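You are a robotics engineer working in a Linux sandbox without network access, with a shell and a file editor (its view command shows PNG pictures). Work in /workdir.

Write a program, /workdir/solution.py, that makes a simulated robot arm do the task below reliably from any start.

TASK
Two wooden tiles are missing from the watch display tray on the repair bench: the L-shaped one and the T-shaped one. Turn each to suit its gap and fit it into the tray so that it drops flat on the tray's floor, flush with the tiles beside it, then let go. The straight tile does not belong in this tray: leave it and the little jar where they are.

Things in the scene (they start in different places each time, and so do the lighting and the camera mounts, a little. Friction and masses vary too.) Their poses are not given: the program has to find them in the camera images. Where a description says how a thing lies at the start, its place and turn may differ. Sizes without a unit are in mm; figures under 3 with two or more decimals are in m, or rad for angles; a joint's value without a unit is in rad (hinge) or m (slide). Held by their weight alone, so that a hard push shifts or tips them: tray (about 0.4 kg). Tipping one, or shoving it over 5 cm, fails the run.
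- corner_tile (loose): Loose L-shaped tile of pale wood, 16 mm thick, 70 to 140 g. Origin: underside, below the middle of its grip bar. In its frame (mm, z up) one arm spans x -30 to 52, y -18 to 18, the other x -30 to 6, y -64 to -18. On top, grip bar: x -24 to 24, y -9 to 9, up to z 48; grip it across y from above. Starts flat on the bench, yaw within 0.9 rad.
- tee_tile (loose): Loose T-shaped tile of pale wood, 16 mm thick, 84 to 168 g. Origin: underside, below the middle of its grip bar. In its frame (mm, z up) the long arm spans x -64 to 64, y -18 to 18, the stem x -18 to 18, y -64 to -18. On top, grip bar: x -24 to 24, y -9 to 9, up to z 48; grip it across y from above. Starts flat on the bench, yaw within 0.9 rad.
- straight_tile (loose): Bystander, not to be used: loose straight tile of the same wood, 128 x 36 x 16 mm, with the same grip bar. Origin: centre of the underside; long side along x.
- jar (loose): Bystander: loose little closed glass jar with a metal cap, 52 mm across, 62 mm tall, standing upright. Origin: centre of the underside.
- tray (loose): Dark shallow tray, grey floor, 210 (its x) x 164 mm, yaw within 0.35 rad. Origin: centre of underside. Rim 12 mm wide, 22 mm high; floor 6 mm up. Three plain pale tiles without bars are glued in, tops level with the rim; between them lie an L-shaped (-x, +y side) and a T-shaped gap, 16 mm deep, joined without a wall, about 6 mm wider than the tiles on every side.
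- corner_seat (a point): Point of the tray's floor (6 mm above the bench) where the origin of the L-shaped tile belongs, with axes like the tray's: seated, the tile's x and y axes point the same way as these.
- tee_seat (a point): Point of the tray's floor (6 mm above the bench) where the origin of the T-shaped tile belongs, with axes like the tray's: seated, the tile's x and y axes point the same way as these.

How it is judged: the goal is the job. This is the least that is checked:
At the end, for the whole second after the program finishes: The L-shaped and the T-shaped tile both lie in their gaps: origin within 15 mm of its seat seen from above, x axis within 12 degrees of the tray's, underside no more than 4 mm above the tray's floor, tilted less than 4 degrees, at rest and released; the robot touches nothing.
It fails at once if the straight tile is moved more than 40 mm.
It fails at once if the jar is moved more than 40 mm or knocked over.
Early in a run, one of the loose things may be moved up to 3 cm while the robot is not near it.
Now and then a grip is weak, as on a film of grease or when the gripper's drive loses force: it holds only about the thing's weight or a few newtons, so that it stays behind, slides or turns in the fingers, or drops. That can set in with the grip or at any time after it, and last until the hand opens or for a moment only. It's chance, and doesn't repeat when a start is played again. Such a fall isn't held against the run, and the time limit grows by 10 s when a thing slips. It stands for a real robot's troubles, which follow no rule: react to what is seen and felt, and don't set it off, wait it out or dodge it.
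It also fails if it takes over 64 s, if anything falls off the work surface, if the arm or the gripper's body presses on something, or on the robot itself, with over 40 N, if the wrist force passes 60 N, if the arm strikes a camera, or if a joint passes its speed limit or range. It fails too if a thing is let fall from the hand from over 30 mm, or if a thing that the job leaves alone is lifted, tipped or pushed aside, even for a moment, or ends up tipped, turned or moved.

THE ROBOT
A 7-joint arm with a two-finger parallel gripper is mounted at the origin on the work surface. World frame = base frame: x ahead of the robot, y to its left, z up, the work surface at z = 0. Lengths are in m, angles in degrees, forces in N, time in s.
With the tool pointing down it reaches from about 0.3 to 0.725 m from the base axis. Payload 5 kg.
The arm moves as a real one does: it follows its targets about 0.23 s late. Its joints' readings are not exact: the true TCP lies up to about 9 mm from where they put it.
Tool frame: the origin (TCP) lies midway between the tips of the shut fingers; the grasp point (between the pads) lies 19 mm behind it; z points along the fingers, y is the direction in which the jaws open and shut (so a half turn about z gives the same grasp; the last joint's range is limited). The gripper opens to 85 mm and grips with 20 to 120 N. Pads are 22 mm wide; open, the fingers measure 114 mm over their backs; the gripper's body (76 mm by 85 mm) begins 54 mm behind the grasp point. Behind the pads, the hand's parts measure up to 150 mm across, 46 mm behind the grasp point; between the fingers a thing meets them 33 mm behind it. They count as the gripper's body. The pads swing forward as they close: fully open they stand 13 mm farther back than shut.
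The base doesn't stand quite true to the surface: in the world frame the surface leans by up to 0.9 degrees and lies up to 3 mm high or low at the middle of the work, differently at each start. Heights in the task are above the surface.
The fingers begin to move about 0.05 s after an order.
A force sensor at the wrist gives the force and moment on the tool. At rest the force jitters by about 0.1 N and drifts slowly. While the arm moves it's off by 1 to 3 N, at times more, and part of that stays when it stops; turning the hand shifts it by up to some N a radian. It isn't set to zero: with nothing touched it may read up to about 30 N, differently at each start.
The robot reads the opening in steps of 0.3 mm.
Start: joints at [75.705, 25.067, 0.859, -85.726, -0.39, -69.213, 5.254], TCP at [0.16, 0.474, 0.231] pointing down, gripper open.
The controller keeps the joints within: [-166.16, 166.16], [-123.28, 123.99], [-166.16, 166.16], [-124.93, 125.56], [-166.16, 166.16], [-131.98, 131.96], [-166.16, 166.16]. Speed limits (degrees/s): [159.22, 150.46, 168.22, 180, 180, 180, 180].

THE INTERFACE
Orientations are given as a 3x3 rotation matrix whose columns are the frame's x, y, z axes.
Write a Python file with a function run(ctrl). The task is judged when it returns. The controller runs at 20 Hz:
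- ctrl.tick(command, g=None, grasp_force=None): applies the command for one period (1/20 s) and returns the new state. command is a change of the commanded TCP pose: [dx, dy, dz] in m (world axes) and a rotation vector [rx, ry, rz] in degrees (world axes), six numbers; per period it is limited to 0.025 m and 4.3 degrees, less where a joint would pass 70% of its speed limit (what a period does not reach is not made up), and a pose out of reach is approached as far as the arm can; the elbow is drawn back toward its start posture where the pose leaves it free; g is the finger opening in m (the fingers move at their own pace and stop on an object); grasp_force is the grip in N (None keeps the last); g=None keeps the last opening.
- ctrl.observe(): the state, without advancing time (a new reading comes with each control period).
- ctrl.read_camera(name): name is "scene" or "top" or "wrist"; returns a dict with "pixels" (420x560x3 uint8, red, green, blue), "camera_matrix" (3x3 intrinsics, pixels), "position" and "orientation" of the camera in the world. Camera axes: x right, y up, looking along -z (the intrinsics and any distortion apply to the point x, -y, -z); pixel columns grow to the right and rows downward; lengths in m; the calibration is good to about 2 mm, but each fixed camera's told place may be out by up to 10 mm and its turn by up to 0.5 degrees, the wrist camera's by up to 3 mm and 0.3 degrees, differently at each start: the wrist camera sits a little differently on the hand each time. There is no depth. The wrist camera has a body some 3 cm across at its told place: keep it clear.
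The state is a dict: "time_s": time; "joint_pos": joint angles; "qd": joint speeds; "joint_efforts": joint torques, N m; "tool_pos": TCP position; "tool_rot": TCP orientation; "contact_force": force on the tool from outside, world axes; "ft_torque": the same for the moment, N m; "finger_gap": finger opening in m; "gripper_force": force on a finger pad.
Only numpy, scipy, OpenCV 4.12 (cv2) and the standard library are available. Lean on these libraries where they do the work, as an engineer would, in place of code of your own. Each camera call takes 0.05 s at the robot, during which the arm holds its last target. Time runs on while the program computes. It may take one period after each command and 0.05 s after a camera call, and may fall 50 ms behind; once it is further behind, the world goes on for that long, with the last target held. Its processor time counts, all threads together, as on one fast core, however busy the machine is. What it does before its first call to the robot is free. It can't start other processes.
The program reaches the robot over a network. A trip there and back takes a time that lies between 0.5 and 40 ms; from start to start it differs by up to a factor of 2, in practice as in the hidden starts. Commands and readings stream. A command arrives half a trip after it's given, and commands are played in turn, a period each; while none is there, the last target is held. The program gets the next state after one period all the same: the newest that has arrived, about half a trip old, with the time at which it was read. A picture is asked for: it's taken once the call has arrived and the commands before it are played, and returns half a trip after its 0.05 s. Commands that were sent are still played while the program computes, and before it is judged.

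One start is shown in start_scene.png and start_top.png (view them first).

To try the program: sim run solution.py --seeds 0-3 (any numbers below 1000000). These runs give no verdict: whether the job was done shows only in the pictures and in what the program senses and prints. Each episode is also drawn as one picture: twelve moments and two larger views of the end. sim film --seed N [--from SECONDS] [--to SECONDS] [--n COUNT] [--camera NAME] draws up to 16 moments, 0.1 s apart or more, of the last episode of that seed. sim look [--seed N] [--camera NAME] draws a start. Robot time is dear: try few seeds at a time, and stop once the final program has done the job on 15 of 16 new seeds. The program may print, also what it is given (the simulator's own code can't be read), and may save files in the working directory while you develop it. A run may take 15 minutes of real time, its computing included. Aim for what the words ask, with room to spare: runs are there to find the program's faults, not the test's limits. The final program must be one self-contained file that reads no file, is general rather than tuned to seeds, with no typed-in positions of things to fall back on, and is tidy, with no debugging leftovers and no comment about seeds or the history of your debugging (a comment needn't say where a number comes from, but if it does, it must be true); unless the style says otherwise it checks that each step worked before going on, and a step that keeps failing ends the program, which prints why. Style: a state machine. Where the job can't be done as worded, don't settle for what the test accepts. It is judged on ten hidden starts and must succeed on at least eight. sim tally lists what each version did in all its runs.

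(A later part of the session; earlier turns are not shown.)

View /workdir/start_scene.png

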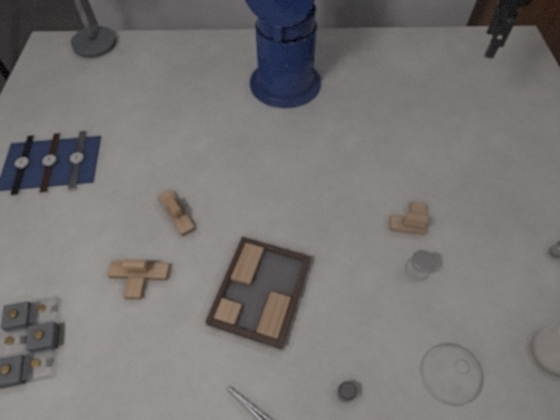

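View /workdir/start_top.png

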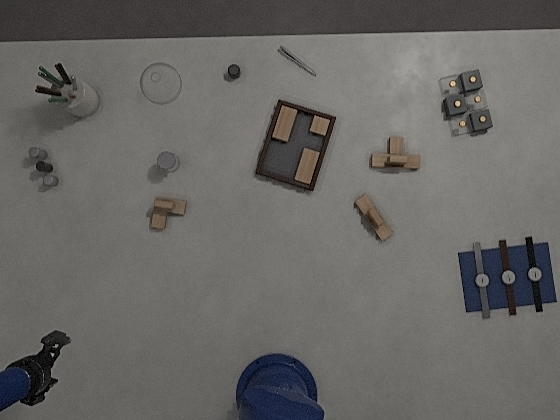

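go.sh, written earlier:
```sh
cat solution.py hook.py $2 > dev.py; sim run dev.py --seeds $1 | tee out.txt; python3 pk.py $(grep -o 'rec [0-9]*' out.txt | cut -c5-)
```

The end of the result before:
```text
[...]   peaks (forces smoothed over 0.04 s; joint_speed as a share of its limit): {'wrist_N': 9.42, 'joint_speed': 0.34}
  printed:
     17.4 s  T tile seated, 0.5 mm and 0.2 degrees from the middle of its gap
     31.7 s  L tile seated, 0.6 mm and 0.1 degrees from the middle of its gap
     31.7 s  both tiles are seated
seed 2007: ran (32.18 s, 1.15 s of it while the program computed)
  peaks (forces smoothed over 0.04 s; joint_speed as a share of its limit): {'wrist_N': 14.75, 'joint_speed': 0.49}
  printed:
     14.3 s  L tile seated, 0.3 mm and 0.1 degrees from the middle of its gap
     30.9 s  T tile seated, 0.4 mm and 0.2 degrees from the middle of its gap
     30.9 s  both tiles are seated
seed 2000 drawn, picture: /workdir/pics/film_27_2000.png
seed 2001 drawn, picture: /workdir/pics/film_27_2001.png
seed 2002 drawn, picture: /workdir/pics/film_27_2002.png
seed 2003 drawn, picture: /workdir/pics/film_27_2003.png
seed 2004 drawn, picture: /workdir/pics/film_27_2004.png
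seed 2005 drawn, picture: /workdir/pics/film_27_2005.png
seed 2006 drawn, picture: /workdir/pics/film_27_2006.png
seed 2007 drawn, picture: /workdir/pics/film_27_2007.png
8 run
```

```bash
cd /workdir; sim run solution.py --seeds 2008-2015 | tee f2.txt | grep -v drawn; python3 - <<'E'
import cv2,glob,numpy as np
ims=[]
for s in range(2000,2016):
    im=cv2.imread(glob.glob(f'pics/film_*_{s}.png')[-1])
    t=np.hstack([np.vstack([im[:225,:300],im[450:675,900:]]),im[675:,100:560]]);cv2.putText(t,str(s),(305,25),0,.8,(0,0,255),2);ims.append(t)
for k in (0,1): cv2.imwrite(f'e{k}.png',np.vstack([np.hstack(ims[i:i+2]) for i in range(8*k,8*k+8,2)]))
E
```

View /workdir/e0.png

View /workdir/e1.png

```text
seed 2008: ran (30.05 s, 1.07 s of it while the program computed)
  peaks (forces smoothed over 0.04 s; joint_speed as a share of its limit): {'wrist_N': 7.48, 'joint_speed': 0.39}
  printed:
     15.2 s  T tile seated, 0.6 mm and 0.0 degrees from the middle of its gap
     28.8 s  L tile seated, 0.2 mm and 0.4 degrees from the middle of its gap
     28.8 s  both tiles are seated
seed 2009: ran (29.39 s, 1.36 s of it while the program computed)
  peaks (forces smoothed over 0.04 s; joint_speed as a share of its limit): {'wrist_N': 10.51, 'joint_speed': 0.35}
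  printed:
     14.8 s  L tile seated, 0.8 mm and 0.3 degrees from the middle of its gap
     28.1 s  T tile seated, 0.2 mm and 0.1 degrees from the middle of its gap
     28.1 s  both tiles are seated
seed 2010: ran (45.86 s, 1.32 s of it while the program computed)
  peaks (forces smoothed over 0.04 s; joint_speed as a share of its limit): {'wrist_N': 17.93, 'joint_speed': 0.5}
  printed:
     29.0 s  L tile seated, 0.5 mm and 1.1 degrees from the middle of its gap
     44.6 s  T tile seated, 0.8 mm and 0.0 degrees from the middle of its gap
     44.6 s  both tiles are seated
seed 2011: ran (31.77 s, 1.14 s of it while the program computed)
  peaks (forces smoothed over 0.04 s; joint_speed as a share of its limit): {'wrist_N': 14.91, 'joint_speed': 0.4}
  printed:
     15.9 s  T tile seated, 0.4 mm and 0.1 degrees from the middle of its gap
     30.4 s  L tile seated, 0.7 mm and 0.1 degrees from the middle of its gap
     30.4 s  both tiles are seated
seed 2012: ran (30.32 s, 1.25 s of it while the program computed)
  peaks (forces smoothed over 0.04 s; joint_speed as a share of its limit): {'wrist_N': 8.64, 'joint_speed': 0.27}
  printed:
     14.9 s  L tile seated, 0.2 mm and 0.4 degrees from the middle of its gap
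     29.0 s  T tile seated, 0.5 mm and 0.1 degrees from the middle of its gap
     29.0 s  both tiles are seated
seed 2013: ran (45.8 s, 1.48 s of it while the program computed)
  peaks (forces smoothed over 0.04 s; joint_speed as a share of its limit): {'wrist_N': 27.02, 'joint_speed': 0.53}
  printed:
     29.4 s  T tile seated, 0.7 mm and 0.0 degrees from the middle of its gap
     44.5 s  L tile seated, 0.4 mm and 0.0 degrees from the middle of its gap
     44.5 s  both tiles are seated
seed 2014: ran (31.81 s, 1.32 s of it while the program computed)
  peaks (forces smoothed over 0.04 s; joint_speed as a share of its limit): {'wrist_N': 18.29, 'joint_speed': 0.53}
  printed:
     15.5 s  L tile seated, 0.8 mm and 0.5 degrees from the middle of its gap
     30.5 s  T tile seated, 5.6 mm and 0.5 degrees from the middle of its gap
     30.5 s  both tiles are seated
seed 2015: ran (30.59 s, 1.21 s of it while the program computed)
  peaks (forces smoothed over 0.04 s; joint_speed as a share of its limit): {'wrist_N': 8.62, 'joint_speed': 0.45}
  printed:
     15.0 s  L tile seated, 0.5 mm and 0.3 degrees from the middle of its gap
     29.3 s  T tile seated, 0.3 mm and 0.1 degrees from the middle of its gap
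     29.3 s  both tiles are seated
8 run
```

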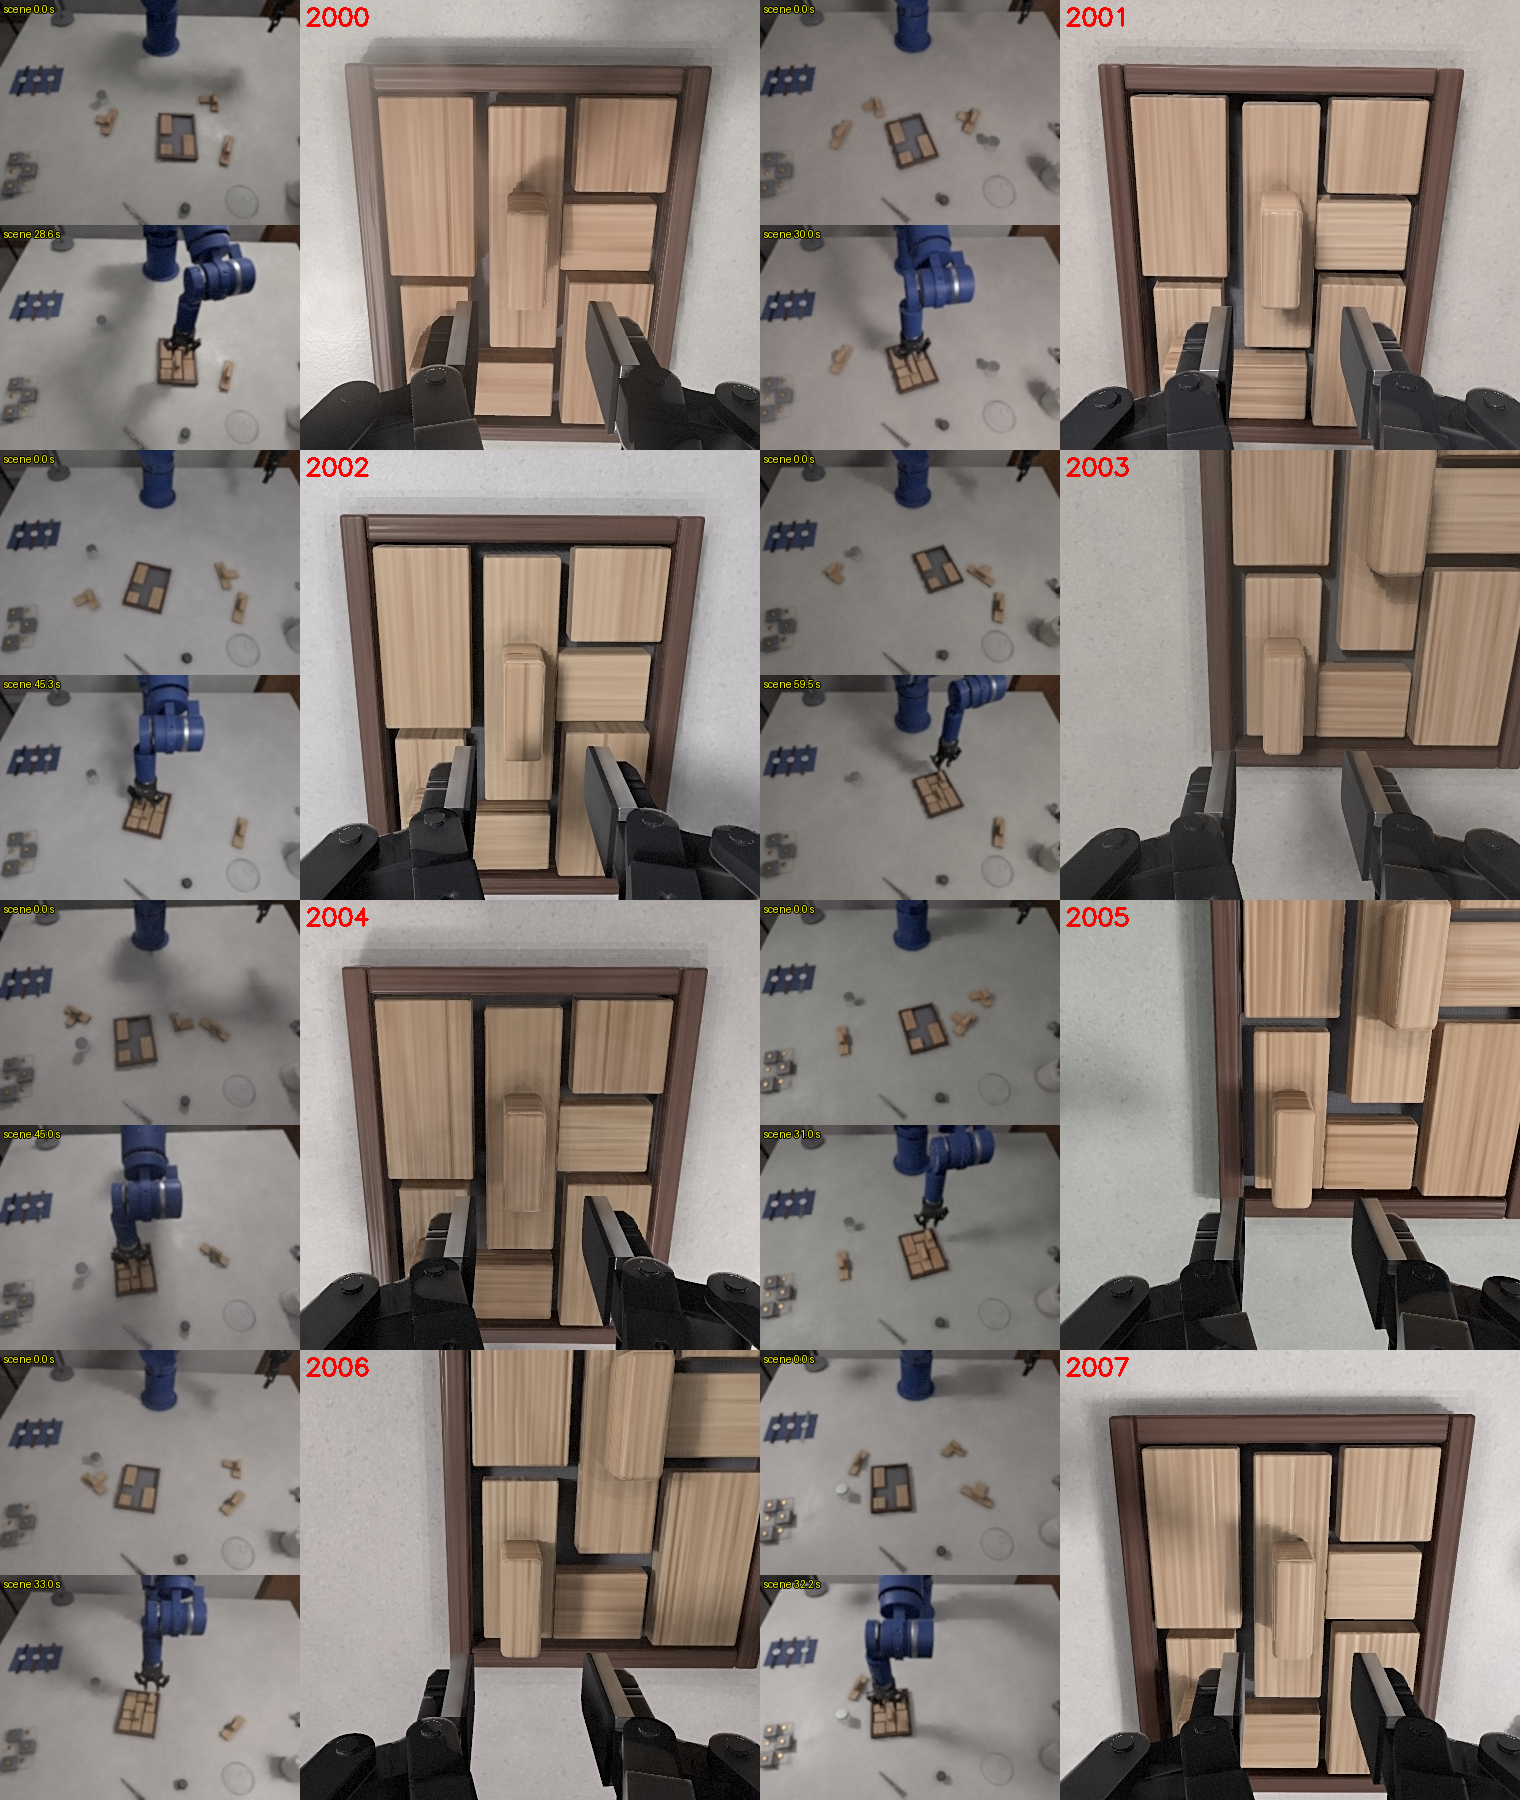

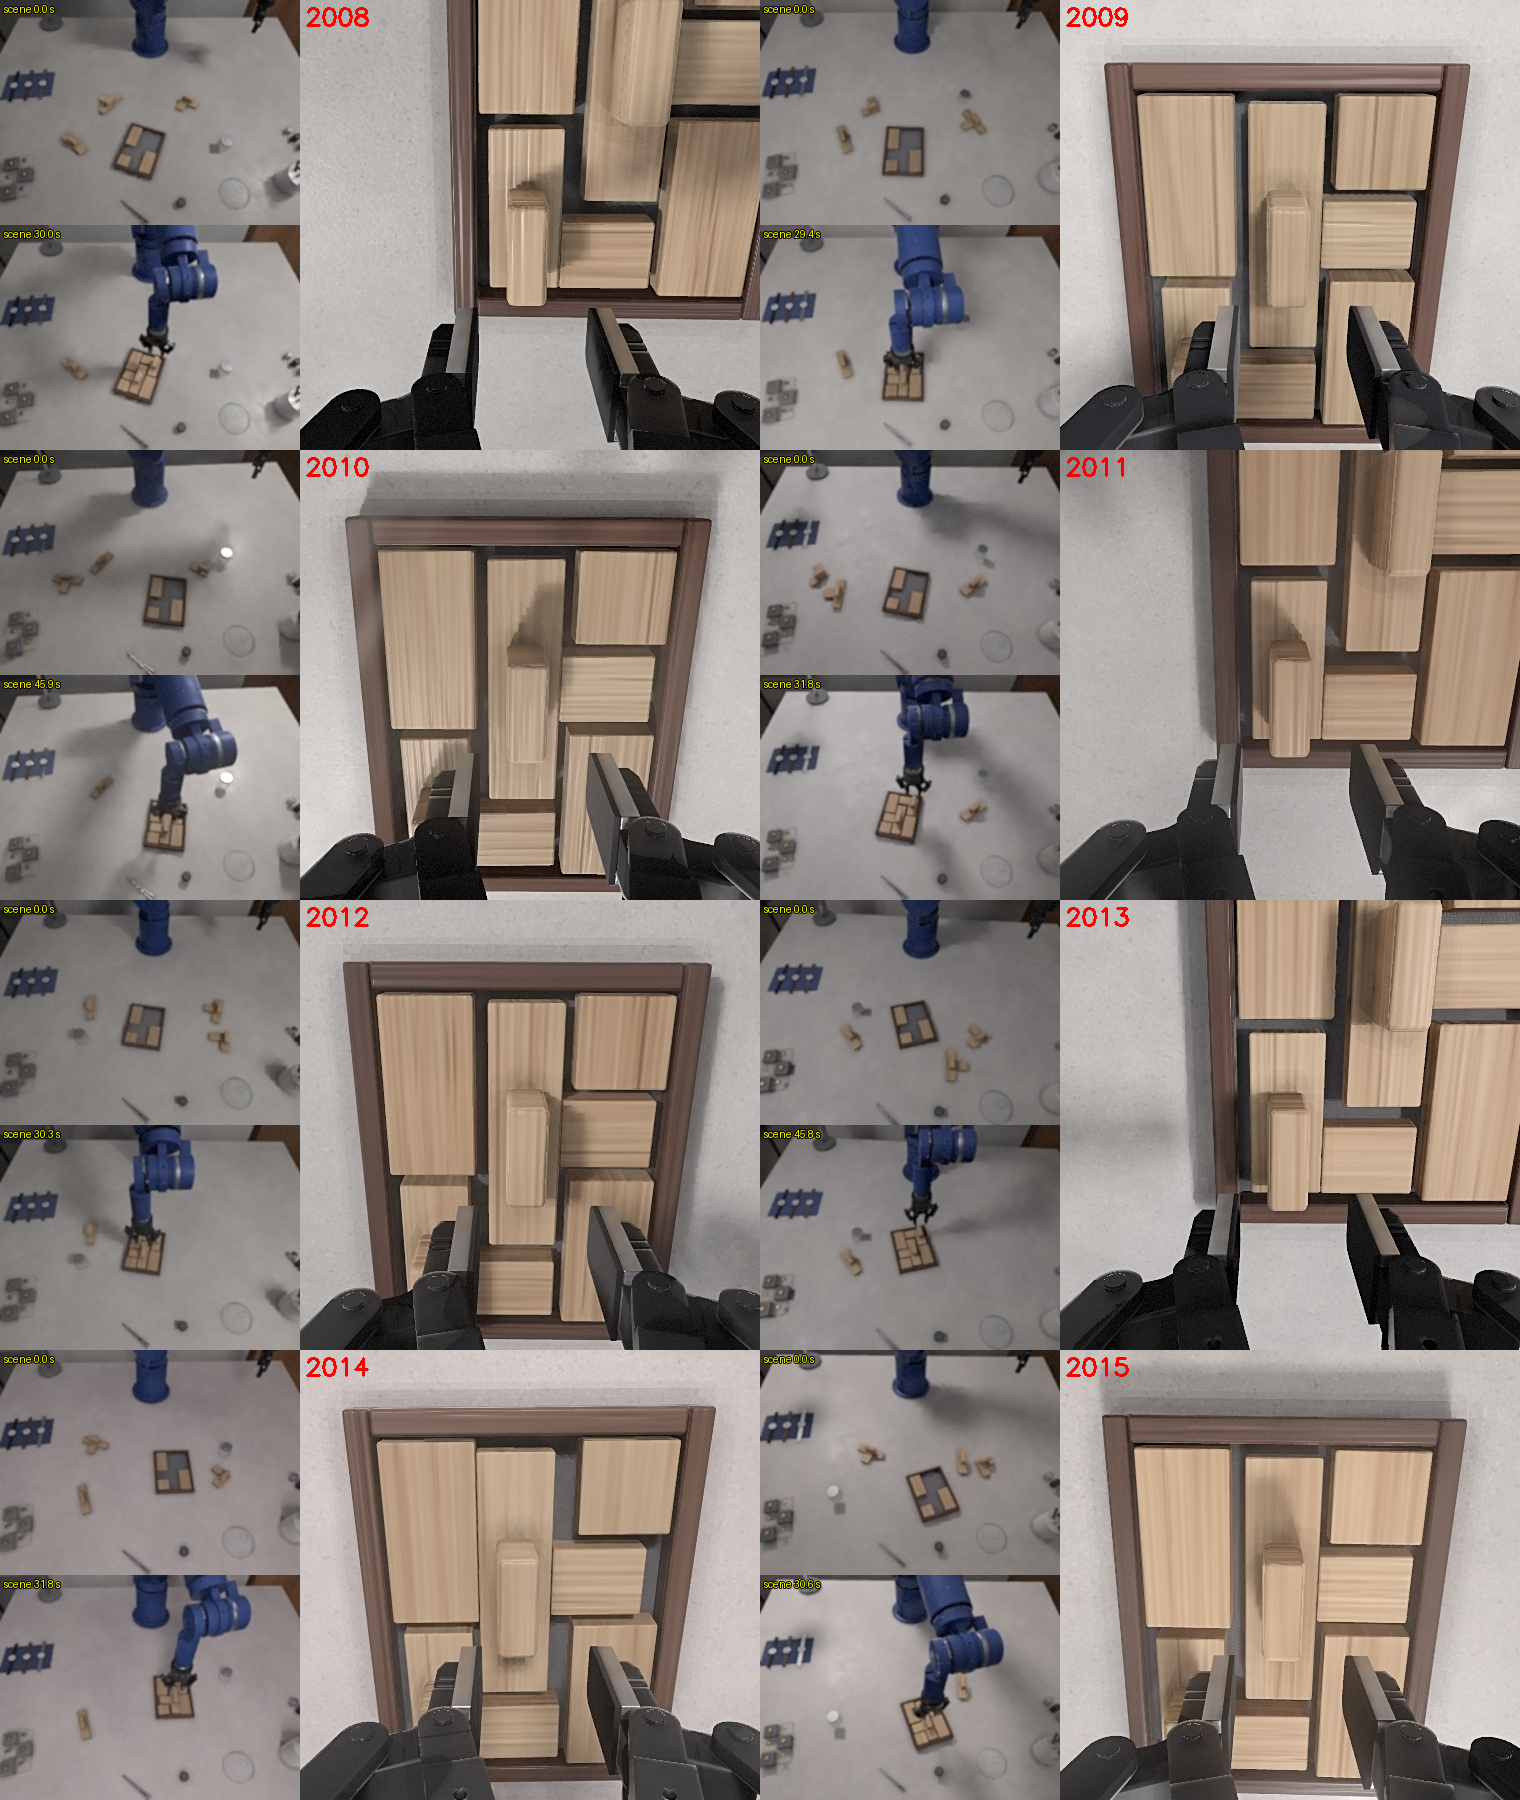

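```bash
cd /workdir; a=$(sim film --seed 2014 --from 24.5 --to 30.5 --n 12 --camera wrist | grep -o '/workdir.*png'); b=$(sim film --seed 2011 --from 0 --to 11 --n 12 --camera top| grep -o '/workdir.*png'); cp $a e0.png; cp $b e1.png; sim tally | tail -25
```

View /workdir/e0.png

View /workdir/e1.png

```text
version 1, probe.py: 1 runs, on seeds 0; peak wrist force 0 N, highest fall 0 mm, largest shift of a thing to be left alone 0 mm
version 2, probe.py: 1 runs, on seeds 0; peak wrist force 19 N, highest fall 0 mm, largest shift of a thing to be left alone 0 mm
version 3, dev.py: 2 runs, on seeds 0-1; peak wrist force 63 N, highest fall 0 mm, largest shift of a thing to be left alone 0 mm
version 4, dev.py: 3 runs, on seeds 0-1,106; peak wrist force 8 N, highest fall 36 mm, largest shift of a thing to be left alone 0 mm
version 5, dev.py: 1 runs, on seeds 106; peak wrist force 16 N, highest fall 0 mm, largest shift of a thing to be left alone 0 mm
version 6, dev.py: 1 runs, on seeds 102; peak wrist force 30 N, highest fall 0 mm, largest shift of a thing to be left alone 0 mm
version 7, dev.py: 1 runs, on seeds 103; peak wrist force 31 N, highest fall 0 mm, largest shift of a thing to be left alone 0 mm
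version 8, dev.py: 4 runs, on seeds 134-137; peak wrist force 19 N, highest fall 0 mm, largest shift of a thing to be left alone 0 mm
version 9, dev.py: 3 runs, on seeds 110,122,135; peak wrist force 17 N, highest fall 0 mm, largest shift of a thing to be left alone 0 mm
version 10, dev.py: 1 runs, on seeds 126; peak wrist force 14 N, highest fall 1 mm, largest shift of a thing to be left alone 0 mm
version 11, dev.py: 1 runs, on seeds 131; peak wrist force 12 N, highest fall 0 mm, largest shift of a thing to be left alone 0 mm
version 12, solution.py as it stands: 16 runs, on seeds 2000-2015; peak wrist force 27 N, highest fall 0 mm, largest shift of a thing to be left alone 0 mm
```

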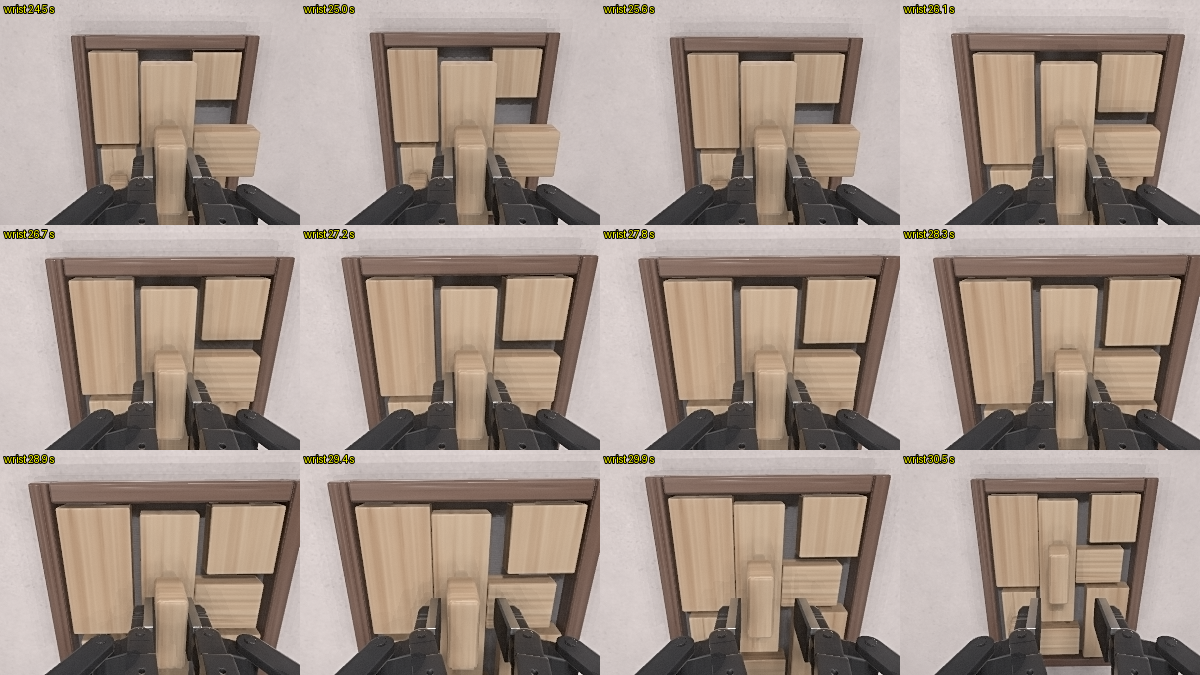

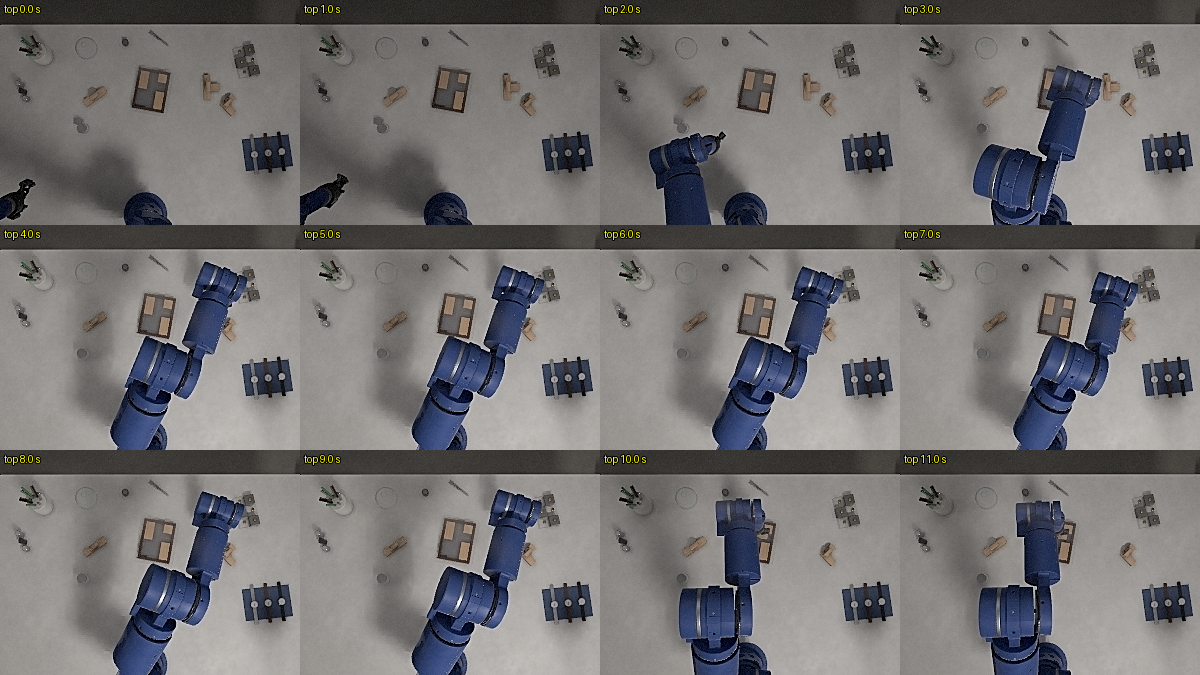

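```bash
cd /workdir; rm -rf d __pycache__ a_perception.py dev.py ed.py go.sh hook.py i.py inj.py pk.py probe.py rel.py show.py t[1-6].py ticks.py v1.py v2.py viz.py m.png e0.png e1.png out.txt f1.txt f2.txt; ls; sim tally | tail -1
```

```text
pics
solution.py
start_scene.png
start_top.png
version 12, solution.py as it stands: 16 runs, on seeds 2000-2015; peak wrist force 27 N, highest fall 0 mm, largest shift of a thing to be left alone 0 mm
```

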